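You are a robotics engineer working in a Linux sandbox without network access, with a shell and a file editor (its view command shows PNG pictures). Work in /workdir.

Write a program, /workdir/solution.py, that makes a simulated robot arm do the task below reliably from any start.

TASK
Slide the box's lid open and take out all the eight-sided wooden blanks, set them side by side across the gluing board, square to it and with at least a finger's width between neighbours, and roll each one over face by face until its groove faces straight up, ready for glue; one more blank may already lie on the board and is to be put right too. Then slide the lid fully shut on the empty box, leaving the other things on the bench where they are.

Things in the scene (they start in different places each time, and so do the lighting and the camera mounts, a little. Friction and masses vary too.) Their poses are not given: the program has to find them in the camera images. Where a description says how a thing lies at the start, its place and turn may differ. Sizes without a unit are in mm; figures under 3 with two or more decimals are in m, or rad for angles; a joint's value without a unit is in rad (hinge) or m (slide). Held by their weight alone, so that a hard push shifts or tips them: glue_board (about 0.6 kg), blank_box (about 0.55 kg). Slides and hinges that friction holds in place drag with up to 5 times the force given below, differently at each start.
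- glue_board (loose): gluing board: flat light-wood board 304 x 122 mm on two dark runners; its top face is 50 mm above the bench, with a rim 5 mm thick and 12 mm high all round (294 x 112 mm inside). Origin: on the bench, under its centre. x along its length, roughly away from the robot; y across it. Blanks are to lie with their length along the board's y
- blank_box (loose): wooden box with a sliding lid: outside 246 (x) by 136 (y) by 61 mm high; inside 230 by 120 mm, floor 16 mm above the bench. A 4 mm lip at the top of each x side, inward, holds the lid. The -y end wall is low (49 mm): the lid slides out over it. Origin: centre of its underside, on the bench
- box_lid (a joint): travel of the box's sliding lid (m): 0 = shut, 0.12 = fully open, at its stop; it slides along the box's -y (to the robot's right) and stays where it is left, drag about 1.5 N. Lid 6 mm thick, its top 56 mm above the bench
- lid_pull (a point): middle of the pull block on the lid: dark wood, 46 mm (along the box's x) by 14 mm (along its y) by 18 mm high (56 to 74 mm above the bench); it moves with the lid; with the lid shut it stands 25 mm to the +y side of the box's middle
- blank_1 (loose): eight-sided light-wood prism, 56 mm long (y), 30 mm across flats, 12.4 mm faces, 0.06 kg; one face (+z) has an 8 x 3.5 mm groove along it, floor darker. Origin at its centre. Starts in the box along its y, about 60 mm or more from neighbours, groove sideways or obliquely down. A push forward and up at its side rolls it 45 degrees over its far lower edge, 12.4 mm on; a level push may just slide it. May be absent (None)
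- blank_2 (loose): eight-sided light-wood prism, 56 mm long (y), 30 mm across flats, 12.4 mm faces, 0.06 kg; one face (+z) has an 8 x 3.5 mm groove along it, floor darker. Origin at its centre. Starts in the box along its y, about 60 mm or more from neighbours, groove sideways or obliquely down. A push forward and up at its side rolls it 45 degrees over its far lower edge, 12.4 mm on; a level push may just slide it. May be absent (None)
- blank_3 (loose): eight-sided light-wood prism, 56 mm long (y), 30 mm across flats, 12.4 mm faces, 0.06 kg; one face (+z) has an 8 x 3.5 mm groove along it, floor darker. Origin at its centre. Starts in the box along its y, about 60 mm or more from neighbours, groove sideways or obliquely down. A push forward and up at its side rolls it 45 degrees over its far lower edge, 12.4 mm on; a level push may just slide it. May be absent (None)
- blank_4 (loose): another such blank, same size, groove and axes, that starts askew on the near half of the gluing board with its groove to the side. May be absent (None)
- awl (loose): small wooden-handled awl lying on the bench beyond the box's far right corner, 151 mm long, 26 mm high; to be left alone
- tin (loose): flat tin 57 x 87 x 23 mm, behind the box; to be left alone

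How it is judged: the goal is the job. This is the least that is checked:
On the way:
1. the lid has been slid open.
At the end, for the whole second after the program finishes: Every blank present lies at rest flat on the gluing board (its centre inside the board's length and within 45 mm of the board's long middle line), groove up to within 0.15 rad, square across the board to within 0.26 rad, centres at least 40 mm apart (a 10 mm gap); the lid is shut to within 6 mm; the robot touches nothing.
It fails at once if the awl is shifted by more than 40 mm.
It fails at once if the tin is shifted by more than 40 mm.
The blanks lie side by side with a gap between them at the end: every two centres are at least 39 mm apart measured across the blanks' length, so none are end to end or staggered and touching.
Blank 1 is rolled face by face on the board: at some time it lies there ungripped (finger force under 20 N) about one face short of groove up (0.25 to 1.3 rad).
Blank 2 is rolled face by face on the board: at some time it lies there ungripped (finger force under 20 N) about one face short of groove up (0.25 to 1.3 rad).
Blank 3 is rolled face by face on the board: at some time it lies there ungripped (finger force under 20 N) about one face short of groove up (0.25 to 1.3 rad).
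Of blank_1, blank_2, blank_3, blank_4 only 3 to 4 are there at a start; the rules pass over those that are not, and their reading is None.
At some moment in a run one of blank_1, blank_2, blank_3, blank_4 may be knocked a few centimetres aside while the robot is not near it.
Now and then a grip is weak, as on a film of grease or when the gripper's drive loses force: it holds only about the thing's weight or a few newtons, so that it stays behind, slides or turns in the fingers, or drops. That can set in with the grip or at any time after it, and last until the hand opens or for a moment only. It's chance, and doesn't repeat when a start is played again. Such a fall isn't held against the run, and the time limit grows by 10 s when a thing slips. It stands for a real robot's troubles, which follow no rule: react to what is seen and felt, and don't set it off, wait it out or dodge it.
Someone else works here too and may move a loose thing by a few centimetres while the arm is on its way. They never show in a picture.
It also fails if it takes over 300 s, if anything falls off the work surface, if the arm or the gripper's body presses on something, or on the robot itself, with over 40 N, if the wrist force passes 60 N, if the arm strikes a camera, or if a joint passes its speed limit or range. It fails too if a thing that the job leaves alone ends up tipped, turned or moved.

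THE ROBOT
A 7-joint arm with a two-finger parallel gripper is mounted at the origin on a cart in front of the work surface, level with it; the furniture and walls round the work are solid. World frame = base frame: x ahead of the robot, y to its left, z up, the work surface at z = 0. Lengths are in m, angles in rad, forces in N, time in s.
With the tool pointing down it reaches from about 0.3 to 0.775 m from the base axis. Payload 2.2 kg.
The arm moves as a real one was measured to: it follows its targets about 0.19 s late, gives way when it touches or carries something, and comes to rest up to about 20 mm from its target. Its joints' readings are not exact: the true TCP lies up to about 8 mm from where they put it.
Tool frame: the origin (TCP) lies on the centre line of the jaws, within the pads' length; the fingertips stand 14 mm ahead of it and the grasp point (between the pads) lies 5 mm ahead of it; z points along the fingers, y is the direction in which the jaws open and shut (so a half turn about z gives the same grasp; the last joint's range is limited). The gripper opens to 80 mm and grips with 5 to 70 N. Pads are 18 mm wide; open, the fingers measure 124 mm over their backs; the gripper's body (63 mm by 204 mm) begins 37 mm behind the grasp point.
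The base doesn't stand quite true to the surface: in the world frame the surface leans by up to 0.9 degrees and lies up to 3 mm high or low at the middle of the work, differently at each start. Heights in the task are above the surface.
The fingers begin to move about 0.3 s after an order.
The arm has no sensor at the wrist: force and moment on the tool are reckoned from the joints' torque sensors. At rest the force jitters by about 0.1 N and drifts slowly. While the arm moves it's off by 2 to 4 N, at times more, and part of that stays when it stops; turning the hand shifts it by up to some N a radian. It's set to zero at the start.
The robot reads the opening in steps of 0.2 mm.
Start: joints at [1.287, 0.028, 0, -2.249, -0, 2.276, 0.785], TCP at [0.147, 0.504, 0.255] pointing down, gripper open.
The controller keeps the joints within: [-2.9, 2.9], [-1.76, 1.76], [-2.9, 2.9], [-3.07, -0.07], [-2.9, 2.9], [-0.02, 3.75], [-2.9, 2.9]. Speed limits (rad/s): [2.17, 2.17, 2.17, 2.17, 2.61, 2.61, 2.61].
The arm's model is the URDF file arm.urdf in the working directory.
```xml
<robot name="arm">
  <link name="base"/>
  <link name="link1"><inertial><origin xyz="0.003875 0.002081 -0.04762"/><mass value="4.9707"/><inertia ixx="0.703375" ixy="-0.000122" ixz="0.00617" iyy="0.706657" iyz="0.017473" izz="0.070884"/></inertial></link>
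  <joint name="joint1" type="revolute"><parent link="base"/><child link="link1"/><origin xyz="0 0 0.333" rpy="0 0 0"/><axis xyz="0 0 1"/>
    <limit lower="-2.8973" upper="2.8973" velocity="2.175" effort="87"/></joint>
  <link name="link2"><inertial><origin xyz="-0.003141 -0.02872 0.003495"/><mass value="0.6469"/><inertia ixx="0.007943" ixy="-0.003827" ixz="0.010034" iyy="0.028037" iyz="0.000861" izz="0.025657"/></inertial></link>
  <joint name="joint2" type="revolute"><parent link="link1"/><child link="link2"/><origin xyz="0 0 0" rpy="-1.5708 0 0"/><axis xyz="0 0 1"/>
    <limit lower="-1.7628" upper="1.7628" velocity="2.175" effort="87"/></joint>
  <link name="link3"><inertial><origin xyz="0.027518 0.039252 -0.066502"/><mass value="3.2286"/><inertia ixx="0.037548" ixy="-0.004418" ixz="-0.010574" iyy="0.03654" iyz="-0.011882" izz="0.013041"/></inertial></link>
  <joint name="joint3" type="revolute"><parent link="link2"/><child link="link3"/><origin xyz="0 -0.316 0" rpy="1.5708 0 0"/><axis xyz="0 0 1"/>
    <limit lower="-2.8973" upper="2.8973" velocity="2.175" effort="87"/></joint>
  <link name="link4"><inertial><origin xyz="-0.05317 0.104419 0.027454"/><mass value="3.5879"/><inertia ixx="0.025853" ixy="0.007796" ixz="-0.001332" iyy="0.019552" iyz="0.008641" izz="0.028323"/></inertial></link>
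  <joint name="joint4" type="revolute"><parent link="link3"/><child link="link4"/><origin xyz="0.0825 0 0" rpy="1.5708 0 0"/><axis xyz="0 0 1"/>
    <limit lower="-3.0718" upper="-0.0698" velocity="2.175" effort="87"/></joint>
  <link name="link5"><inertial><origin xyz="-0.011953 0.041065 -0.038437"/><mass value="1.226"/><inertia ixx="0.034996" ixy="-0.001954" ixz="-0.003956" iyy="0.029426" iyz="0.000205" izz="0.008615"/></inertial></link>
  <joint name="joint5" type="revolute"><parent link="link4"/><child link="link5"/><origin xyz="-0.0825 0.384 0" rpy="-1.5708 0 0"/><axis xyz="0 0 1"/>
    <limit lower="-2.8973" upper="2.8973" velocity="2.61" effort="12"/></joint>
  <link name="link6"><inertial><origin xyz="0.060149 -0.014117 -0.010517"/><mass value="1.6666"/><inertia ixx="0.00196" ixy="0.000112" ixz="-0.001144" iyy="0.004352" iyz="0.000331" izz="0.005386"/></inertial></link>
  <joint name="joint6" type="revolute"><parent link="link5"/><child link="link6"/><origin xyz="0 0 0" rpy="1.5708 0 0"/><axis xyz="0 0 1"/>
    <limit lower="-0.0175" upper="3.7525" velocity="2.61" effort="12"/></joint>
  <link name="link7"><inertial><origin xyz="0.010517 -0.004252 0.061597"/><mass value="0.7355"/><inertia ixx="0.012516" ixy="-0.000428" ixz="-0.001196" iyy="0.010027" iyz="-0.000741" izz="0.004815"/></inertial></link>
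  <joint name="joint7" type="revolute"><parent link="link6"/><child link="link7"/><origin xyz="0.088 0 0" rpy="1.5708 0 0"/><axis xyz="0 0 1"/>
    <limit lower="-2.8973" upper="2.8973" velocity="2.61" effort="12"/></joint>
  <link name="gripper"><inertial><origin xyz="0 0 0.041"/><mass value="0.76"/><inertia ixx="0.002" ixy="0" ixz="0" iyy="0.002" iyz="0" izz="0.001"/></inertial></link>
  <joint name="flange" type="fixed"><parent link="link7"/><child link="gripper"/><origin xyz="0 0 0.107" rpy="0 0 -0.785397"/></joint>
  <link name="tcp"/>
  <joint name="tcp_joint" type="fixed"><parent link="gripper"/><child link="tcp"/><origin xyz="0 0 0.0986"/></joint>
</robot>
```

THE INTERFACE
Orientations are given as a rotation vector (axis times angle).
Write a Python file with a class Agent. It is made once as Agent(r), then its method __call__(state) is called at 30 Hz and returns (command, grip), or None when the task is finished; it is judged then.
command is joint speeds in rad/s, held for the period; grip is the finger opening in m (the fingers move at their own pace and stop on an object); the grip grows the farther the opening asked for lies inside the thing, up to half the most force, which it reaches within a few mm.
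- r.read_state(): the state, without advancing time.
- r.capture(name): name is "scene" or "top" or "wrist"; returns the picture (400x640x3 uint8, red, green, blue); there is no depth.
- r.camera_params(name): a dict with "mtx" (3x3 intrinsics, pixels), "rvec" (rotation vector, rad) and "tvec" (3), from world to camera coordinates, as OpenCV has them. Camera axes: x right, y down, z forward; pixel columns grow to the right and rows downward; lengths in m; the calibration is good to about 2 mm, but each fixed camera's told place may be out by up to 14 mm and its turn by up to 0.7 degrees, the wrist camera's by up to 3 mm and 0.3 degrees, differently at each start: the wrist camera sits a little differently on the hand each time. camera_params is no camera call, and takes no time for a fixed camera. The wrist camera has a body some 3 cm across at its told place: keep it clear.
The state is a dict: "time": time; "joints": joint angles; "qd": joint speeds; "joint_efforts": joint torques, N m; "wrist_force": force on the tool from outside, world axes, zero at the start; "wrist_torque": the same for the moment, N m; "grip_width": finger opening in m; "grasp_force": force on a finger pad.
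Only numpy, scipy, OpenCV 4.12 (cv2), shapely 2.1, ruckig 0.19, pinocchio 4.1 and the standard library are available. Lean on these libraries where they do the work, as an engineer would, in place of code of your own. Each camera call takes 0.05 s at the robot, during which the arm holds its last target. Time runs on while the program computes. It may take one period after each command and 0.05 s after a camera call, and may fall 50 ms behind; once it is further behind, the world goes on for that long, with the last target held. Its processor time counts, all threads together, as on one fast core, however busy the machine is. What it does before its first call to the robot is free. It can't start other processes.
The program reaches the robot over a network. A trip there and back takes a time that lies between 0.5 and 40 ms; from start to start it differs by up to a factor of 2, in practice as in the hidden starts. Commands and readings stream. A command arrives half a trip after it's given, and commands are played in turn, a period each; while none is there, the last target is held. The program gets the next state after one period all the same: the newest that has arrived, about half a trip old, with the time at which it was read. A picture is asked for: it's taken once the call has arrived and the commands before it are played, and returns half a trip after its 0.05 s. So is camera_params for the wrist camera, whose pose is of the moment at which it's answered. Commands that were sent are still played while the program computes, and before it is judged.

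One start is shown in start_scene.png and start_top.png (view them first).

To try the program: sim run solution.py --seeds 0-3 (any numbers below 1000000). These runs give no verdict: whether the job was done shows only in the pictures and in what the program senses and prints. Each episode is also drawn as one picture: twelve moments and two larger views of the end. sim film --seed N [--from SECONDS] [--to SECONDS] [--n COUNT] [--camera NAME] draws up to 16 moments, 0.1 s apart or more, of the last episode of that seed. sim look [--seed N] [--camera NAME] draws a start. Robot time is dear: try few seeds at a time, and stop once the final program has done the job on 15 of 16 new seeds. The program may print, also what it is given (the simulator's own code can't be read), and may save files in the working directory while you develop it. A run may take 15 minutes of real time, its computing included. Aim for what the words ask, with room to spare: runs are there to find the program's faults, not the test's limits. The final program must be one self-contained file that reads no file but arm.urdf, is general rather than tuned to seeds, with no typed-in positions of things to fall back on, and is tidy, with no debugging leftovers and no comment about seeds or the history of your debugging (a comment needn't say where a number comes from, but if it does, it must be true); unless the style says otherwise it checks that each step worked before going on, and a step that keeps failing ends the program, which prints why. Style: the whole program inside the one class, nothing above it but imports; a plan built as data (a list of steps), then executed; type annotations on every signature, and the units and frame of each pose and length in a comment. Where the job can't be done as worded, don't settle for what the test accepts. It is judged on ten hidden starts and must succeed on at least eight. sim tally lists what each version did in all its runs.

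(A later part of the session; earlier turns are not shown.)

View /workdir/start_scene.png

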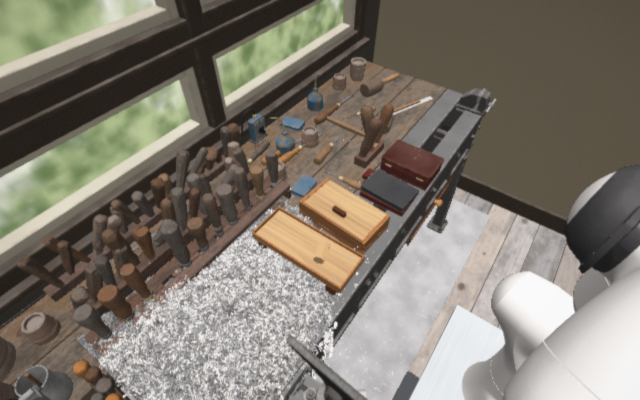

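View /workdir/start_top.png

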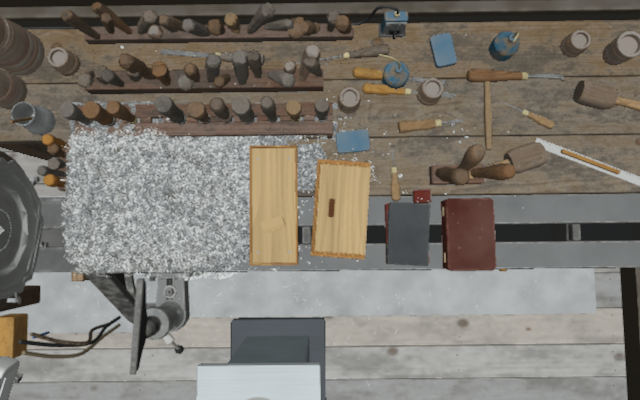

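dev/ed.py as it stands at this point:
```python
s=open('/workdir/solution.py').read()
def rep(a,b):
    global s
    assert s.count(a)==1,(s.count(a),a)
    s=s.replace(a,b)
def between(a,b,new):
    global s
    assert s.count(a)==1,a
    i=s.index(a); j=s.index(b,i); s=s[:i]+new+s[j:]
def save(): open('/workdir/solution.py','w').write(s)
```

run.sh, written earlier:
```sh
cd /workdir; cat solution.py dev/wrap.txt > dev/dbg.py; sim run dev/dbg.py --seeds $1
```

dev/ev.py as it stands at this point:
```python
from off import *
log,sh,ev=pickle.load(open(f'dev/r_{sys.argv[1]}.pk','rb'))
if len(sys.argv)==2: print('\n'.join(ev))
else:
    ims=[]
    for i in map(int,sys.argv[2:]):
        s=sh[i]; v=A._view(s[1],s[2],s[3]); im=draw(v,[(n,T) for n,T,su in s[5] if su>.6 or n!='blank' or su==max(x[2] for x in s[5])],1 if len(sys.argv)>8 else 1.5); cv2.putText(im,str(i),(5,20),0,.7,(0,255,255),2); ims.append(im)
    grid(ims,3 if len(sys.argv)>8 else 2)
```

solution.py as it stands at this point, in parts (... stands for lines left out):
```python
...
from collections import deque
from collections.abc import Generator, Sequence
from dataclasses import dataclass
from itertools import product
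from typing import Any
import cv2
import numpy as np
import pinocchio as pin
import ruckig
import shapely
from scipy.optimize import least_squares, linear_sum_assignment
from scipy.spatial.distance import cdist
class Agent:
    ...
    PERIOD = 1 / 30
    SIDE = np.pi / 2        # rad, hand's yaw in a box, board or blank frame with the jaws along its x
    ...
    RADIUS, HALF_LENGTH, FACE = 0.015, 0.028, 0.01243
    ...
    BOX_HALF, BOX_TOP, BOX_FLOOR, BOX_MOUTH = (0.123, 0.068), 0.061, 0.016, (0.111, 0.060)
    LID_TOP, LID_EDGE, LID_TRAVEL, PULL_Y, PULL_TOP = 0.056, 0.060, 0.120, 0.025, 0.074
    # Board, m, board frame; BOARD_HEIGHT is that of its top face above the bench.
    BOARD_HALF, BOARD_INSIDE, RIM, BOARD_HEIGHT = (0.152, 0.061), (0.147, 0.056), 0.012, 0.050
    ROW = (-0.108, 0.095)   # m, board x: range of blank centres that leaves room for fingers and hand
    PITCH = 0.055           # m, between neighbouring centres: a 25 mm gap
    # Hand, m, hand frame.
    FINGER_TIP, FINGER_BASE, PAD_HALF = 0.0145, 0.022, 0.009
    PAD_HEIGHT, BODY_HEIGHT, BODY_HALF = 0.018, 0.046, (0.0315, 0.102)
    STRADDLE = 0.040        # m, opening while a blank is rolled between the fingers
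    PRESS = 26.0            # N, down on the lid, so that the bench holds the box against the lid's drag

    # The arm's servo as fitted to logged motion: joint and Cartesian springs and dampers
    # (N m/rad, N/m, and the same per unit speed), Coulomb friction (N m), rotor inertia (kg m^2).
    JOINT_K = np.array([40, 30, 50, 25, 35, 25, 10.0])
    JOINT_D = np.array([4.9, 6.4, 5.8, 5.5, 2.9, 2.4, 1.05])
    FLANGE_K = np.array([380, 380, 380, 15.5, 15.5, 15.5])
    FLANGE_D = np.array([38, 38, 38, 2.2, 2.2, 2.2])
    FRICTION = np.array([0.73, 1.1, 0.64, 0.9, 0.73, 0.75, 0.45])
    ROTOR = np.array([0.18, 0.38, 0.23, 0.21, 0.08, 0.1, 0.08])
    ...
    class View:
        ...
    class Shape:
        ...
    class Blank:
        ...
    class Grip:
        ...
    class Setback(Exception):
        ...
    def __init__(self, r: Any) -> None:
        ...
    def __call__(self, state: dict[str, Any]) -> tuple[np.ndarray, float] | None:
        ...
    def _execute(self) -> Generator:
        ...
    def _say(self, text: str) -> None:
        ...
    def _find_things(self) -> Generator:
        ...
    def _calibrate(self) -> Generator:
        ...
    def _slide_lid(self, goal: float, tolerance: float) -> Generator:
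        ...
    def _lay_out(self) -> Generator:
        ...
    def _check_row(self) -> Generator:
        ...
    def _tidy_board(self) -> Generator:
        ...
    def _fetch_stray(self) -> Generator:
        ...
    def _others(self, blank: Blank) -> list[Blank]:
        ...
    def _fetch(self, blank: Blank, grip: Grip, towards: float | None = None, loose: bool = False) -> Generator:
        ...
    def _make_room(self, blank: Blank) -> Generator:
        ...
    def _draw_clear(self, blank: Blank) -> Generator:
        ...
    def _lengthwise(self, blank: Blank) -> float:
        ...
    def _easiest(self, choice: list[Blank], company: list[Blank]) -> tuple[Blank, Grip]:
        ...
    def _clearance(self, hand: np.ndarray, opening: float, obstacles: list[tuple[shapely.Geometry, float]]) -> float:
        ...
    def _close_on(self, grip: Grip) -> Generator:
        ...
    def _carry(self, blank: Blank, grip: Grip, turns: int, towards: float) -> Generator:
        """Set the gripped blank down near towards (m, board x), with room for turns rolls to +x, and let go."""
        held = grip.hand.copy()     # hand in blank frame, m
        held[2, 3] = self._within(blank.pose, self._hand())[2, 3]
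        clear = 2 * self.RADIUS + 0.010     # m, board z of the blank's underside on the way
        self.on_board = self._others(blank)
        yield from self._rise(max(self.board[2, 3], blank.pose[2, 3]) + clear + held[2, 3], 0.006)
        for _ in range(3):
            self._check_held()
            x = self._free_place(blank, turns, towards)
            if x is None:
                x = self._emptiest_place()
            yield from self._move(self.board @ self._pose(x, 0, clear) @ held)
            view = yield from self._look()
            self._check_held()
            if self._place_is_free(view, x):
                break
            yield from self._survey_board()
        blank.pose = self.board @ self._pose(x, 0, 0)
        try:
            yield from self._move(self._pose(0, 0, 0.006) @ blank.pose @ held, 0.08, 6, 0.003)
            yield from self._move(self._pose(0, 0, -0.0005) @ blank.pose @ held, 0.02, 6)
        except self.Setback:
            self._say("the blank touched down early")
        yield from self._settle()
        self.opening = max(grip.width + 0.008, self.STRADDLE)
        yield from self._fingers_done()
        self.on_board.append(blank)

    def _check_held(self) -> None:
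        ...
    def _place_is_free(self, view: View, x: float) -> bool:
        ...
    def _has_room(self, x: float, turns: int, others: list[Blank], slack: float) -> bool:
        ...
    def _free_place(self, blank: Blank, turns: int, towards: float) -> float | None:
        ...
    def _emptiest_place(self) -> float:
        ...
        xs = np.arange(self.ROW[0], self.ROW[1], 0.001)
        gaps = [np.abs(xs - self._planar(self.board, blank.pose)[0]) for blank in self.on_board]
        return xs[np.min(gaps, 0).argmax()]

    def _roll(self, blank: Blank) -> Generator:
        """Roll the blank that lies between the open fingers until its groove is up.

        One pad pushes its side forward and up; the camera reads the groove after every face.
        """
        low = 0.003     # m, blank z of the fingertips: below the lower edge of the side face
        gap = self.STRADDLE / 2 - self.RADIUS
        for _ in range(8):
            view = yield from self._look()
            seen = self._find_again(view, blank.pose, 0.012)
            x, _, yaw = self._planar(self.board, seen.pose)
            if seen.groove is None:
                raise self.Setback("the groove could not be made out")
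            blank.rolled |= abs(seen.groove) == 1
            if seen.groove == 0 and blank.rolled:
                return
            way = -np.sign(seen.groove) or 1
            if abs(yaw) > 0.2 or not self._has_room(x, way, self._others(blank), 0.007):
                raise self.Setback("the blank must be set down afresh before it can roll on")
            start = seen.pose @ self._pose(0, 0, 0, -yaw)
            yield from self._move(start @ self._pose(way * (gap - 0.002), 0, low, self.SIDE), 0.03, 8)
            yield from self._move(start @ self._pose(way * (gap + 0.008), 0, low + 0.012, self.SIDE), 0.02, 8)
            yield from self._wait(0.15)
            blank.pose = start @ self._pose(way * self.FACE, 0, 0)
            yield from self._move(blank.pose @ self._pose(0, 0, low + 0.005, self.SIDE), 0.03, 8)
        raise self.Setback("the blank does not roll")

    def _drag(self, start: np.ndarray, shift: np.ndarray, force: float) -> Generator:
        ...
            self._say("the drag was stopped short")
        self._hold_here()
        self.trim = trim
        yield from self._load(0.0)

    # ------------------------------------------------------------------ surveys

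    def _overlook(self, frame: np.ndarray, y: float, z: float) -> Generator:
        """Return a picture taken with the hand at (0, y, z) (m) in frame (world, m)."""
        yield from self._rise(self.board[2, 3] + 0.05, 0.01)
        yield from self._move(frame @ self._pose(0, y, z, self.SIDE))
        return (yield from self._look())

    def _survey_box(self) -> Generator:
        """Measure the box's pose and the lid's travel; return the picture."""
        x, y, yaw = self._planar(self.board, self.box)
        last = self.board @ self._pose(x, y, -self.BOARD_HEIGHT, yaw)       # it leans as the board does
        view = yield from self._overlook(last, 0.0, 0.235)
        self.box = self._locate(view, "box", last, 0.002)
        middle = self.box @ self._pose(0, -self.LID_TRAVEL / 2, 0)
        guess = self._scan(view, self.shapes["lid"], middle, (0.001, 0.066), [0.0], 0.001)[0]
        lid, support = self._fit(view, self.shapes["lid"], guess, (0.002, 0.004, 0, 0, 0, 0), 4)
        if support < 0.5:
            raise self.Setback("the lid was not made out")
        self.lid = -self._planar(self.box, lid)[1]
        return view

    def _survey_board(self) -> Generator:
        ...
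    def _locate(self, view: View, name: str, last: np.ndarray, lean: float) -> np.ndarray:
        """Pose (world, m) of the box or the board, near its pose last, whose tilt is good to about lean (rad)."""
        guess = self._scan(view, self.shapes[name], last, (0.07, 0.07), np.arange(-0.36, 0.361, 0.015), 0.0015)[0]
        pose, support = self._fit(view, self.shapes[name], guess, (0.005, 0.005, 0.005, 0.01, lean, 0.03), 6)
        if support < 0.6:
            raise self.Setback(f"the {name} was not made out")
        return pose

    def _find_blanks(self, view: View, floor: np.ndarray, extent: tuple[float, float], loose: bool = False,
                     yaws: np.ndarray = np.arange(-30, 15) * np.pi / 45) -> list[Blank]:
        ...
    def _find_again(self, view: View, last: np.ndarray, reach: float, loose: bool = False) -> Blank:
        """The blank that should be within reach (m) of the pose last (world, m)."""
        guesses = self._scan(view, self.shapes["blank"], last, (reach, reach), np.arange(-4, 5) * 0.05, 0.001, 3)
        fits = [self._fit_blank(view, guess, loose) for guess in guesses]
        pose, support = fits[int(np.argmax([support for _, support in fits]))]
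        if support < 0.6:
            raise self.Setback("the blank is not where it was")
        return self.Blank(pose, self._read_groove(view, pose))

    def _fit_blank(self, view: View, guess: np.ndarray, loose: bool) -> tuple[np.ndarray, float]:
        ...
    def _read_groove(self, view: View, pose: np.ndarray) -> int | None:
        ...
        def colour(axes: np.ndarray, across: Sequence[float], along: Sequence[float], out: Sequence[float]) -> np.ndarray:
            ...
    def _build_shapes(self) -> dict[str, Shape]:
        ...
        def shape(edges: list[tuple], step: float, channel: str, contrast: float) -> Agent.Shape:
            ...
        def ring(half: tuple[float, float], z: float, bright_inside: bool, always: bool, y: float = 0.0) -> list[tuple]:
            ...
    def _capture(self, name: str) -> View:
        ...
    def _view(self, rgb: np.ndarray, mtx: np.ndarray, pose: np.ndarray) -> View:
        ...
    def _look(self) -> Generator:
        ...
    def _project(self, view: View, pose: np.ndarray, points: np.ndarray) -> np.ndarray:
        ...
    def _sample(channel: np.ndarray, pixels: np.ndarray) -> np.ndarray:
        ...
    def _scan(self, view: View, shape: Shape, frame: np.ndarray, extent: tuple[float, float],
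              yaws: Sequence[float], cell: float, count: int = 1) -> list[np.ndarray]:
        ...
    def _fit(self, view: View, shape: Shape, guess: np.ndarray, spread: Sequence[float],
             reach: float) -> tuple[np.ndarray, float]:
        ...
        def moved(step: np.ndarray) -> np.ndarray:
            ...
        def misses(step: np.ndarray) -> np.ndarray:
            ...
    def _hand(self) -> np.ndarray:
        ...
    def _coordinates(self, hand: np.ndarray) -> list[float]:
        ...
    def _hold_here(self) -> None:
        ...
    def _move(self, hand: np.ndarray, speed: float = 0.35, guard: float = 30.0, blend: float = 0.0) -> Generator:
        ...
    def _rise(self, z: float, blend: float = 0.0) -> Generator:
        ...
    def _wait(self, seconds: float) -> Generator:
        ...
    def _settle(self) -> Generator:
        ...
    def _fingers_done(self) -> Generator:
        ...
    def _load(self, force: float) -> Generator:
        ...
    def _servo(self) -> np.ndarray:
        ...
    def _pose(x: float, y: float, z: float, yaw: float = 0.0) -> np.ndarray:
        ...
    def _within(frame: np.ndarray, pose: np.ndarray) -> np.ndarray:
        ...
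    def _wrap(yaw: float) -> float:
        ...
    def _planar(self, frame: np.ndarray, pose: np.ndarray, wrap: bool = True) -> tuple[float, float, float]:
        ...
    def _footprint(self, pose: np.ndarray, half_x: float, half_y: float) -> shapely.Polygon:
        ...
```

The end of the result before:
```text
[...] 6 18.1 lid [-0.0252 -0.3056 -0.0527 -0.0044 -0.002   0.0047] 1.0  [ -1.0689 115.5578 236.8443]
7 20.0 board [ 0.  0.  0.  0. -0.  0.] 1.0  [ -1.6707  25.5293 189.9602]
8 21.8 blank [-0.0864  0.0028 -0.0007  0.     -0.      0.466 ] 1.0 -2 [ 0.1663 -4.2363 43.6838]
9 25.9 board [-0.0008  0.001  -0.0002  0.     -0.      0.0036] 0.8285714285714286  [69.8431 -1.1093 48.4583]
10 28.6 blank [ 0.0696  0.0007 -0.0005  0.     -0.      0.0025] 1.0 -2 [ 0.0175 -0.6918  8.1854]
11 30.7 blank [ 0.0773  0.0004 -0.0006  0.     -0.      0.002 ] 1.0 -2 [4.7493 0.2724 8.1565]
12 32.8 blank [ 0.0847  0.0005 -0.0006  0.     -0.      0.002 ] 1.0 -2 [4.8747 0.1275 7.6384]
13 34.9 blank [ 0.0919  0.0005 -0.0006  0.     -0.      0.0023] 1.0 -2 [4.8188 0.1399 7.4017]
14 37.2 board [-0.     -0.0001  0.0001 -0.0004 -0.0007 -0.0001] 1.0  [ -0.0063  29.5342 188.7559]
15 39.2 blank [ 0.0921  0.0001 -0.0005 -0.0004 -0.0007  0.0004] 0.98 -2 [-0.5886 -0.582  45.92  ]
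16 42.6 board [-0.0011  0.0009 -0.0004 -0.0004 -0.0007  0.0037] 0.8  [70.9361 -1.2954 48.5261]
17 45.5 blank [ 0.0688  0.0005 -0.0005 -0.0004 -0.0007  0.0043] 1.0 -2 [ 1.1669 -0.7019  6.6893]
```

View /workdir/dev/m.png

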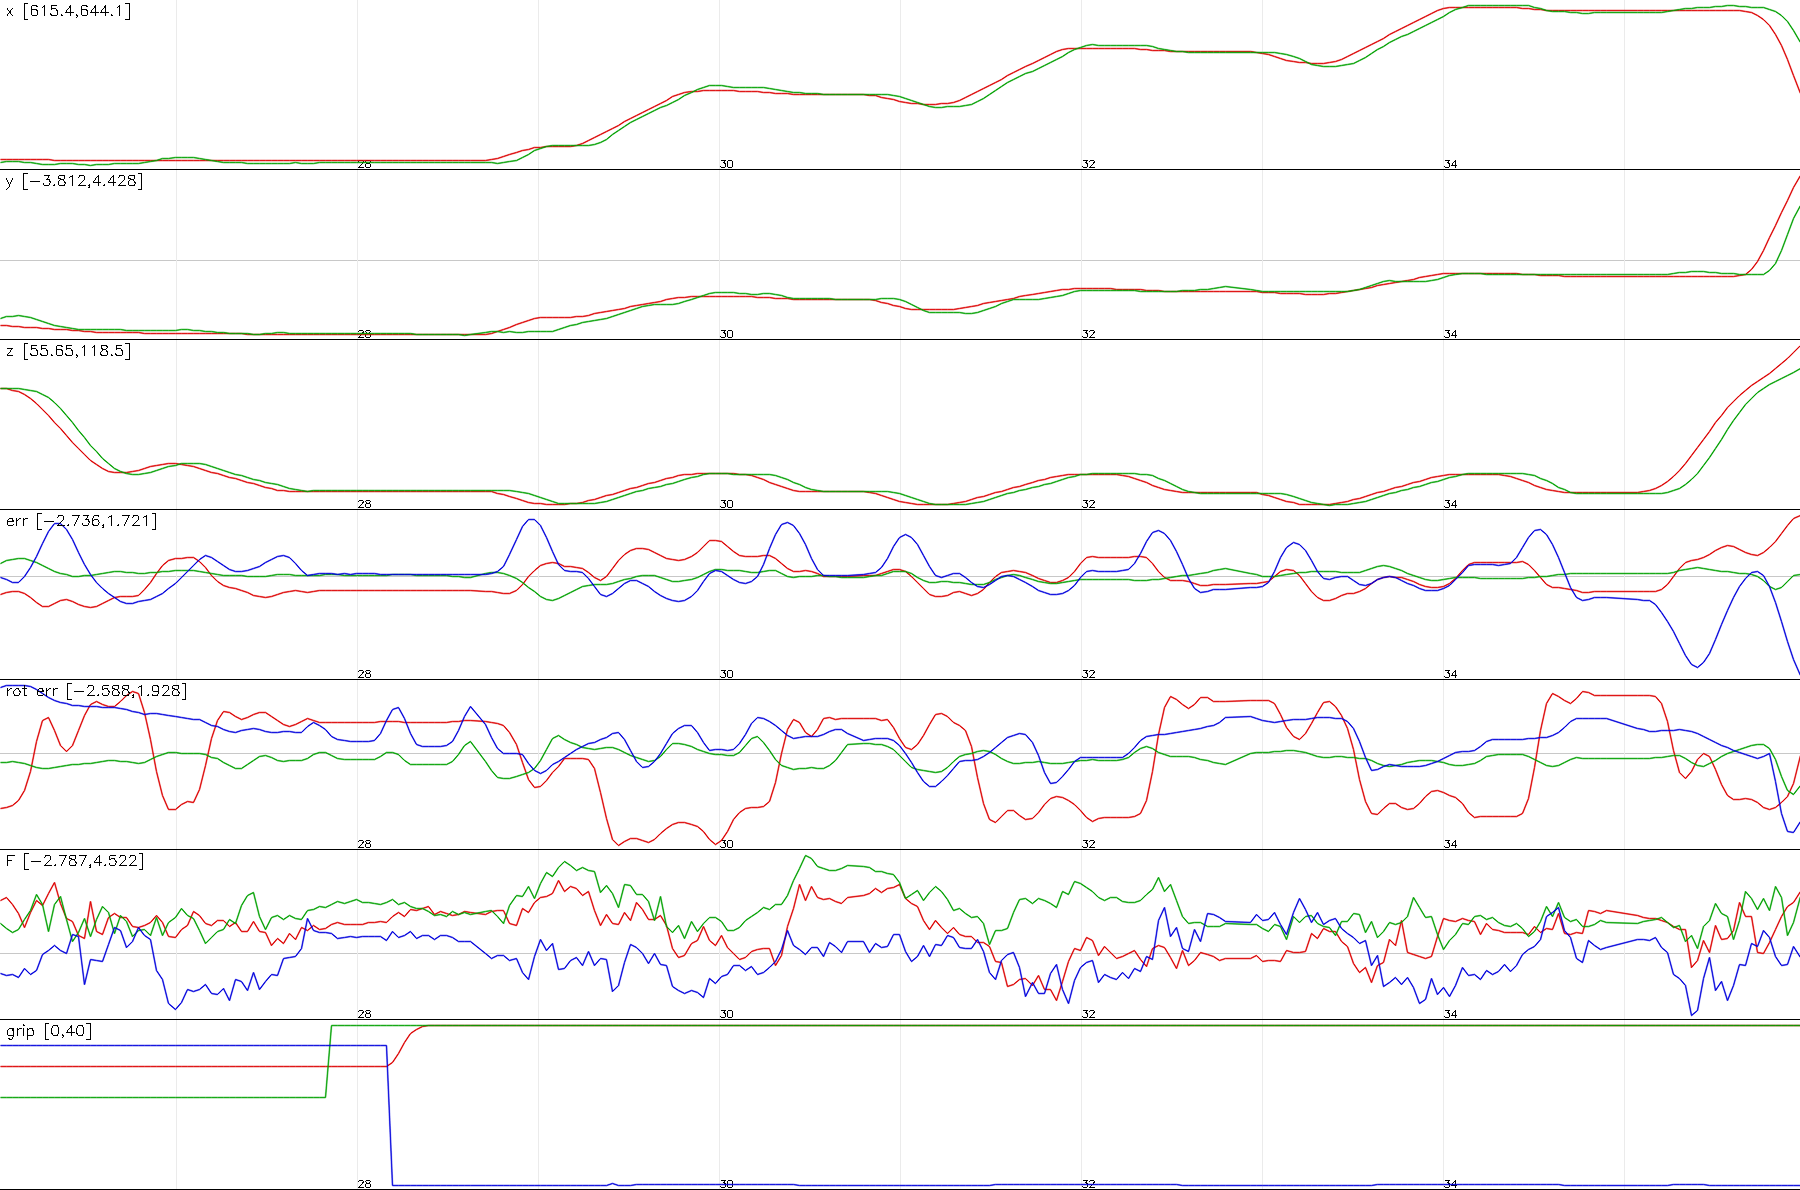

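```bash
cd /workdir; cat > dev/e2.py <<'E'
from ed import *
between('''        One pad pushes its side''','''        for _ in range(8):''','''        A fingertip pushes forward and up, high on its side, where that takes the least friction from the board.
        The camera reads the groove after every face.
        """
        gap = self.STRADDLE / 2 - self.RADIUS
        height = 0.017      # m, blank z of the fingertip as it meets the side face, which ends at 0.021
''')
between('''            yield from self._move(start @ self._pose(way * (gap - 0.002)''','''        raise self.Setback("the blank does not roll")''','''            for push, speed in ((-0.0015, 0.03), (0.0115, 0.02)):       # m past first contact, m/s
                yield from self._move(start @ self._pose(way * (gap + push), 0, height + 0.82 * push, self.SIDE), speed, 8)
            yield from self._wait(0.15)
            blank.pose = start @ self._pose(way * self.FACE, 0, 0)
            yield from self._move(blank.pose @ self._pose(0, 0, height + 0.006, self.SIDE), 0.03, 8)
''')
rep("STRADDLE = 0.040 ","STRADDLE = 0.038 ")
rep("self.opening = max(grip.width + 0.008, self.STRADDLE)","self.opening = grip.width + self.STRADDLE - 2 * self.RADIUS")
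rep("0.08, 6, 0.003)","0.08, 6)")
rep("self._pose(0, 0, 0.006) @ blank.pose","self._pose(0, 0, 0.004) @ blank.pose")
between("    def _overlook(","    def _survey_box",'''    def _overlook(self, frame: np.ndarray, y: float, z: float, tilt: float = 0.0) -> Generator:
        """Return a picture from the hand at (0, y, z) (m) in frame (world, m), its camera turned down by tilt (rad)."""
        yield from self._rise(self.board[2, 3] + 0.05, 0.01)
        lean = pin.SE3(pin.rpy.rpyToMatrix(0, -tilt, 0), np.zeros(3)).homogeneous
        yield from self._move(frame @ self._pose(0, y, z, self.SIDE) @ lean)
        return (yield from self._look())

''')
rep("self._overlook(last, 0.0, 0.235)","self._overlook(last, -0.006, 0.23, 0.12)")
between('''        guess = self._scan(view, self.shapes[name], last''','''        if support < 0.6:
            raise self.Setback(f"the {name}''','''        shape, pose, support = self.shapes[name], last, 0.0
        for z in (0, 0.005, -0.005, 0.010, -0.010, 0.015, -0.015):      # m, error in its height
            guess = self._scan(view, shape, last @ self._pose(0, 0, z), (0.07, 0.07), np.arange(-24, 25) * 0.015, 0.0015)[0]
            fit = self._fit(view, shape, guess, (0.005, 0.005, 0.005, 0.01, lean, 0.03), 6)
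            if fit[1] > support:
                pose, support = fit
            if support > 0.9:
                break
''')
save()
E
python dev/e2.py; python - <<'E'
s=open('/workdir/dev/wrap.txt').read()
s=s.replace("s.shots.append([n,v.rgb,","s.shots.append([n,cv2.imencode('.png',v.rgb)[1],").replace("st['time']>290","st['time']>230 or s.bad>5").replace("s.ev=[]","s.ev=[]; s.bad=0").replace("s._note('SAY',t)","s._note('SAY',t); s.bad+=not t.startswith('done')")
s=s.replace("pickle.dump((s.log,s.shots,s.ev),open(f'dev/r_{s.tag}.pk','wb'))","pickle.dump((s.log,s.shots[:110],s.ev),open(f'dev/r_{s.tag}.pk','wb')); print('rolls',s.rolls)")
s=s.replace("s.bad=0","s.bad=0; s.rolls=[]")
s+='''    def _find_again(s,view,last,reach,*a):
        b=super()._find_again(view,last,reach,*a)
        if reach>.01: s.rolls.append('%s@%.0f'%(b.groove,s._planar(s.board,b.pose)[0]*1e3))
        return b
'''
open('/workdir/dev/wrap.txt','w').write(s)
s=open('/workdir/dev/ev.py').read()
s=s.replace("A._view(s[1],","A._view(cv2.imdecode(s[1],1),")
open('/workdir/dev/ev.py','w').write(s)
E
sed -i "s/v=super()._capture(n); s.shots.append(\[n,cv2.imencode('.png',v.rgb)\[1\],/v=super()._capture(n); s.shots.append([n,v.rgb,/; s/pickle.dump((s.log,s.shots\[:110\],/pickle.dump((s.log,[[x[0],cv2.imencode('.png',x[1])[1],*x[2:]] for x in s.shots[:110]],/" dev/wrap.txt
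mkdir -p dev/old; mv dev/r_*.pk dev/old; time bash dev/run.sh 0-2
```

```text
seed 0: ran (156.21 s, 20.56 s of it while the program computed)
  peaks (forces smoothed over 0.04 s; joint_speed as a share of its limit): {'wrist_N': 29.1, 'joint_speed': 0.51}; upsets: ['blank_1 knocked at 52.8 s']
  printed:
    tag 147056
    [  0.0 s] done: find the box and the board
    [  7.3 s] done: calibrate the wrist camera
    [ 19.1 s] done: slide the lid open
    [114.9 s] lay out and roll the blanks: the blank is not where it was
    [122.1 s] lay out and roll the blanks: the blank is not where it was
    [130.6 s] lay out and roll the blanks: the blank is not where it was
    [137.1 s] lay out and roll the blanks: the blank is not where it was
    [145.6 s] lay out and roll the blanks: the blank is not where it was
    [154.5 s] lay out and roll the blanks: the blank is not where it was
    rolls ['-2@70', '-1@82', '0@94', '-3@2', '-2@14', '-1@26', '0@38', '3@-70', '2@-82', '1@-94', '0@-107', '2@-26', '1@-38', '0@-51']
    fix [ 3.1854  2.072  -0.458 ] lid 118.7 final [([-50.54, -2.39, -0.01], 0), ([-106.24, -3.4, -0.01], 0), ([38.97, -2.25, -0.01], 0), ([95.03, -1.37, -0.01], 0)]
seed 1: ran (100.55 s, 4.88 s of it while the program computed)
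  peaks (forces smoothed over 0.04 s; joint_speed as a share of its limit): {'wrist_N': 30.06, 'joint_speed': 0.54}; upsets: ['blank_2 knocked at 51.0 s']
  printed:
    tag 145464
    [  0.0 s] done: find the box and the board
    [  6.5 s] done: calibrate the wrist camera
    [ 18.1 s] done: slide the lid open
    [ 85.7 s] done: lay out and roll the blanks
    [ 96.7 s] done: slide the lid shut
    [ 98.6 s] done: check the row of blanks
    rolls ['-2@70', '-1@81', '0@92', '2@-83', '1@-94', '0@-107', '-3@0', '-2@11', '-1@22', '0@34']
    fix [ 2.947  -1.0503 -0.0693] lid 0.1 final [([35.19, -2.52, -0.02], 0), ([93.34, -1.14, -0.01], 0), ([-106.29, -3.41, 0.01], 0)]
seed 2: ran (7.2 s, 3.06 s of it while the program computed)
  peaks (forces smoothed over 0.04 s; joint_speed as a share of its limit): {'wrist_N': 1.34, 'joint_speed': 0.48}
  printed:
    tag 140470
    [  0.0 s] done: find the box and the board
    [  2.4 s] calibrate the wrist camera: the board was not made out
    [  3.6 s] calibrate the wrist camera: the board was not made out
    [  4.8 s] calibrate the wrist camera: the board was not made out
    [  4.8 s] giving up, could not calibrate the wrist camera: the board was not made out
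    rolls []
    fix [0. 0. 0.] lid 0.0 final []
seed 0 drawn, picture: /workdir/pics/film_11_0.png
seed 1 drawn, picture: /workdir/pics/film_11_1.png
seed 2 drawn, picture: /workdir/pics/film_11_2.png
3 run

real	8m21.378s
user	0m0.077s
sys	0m0.039s
```

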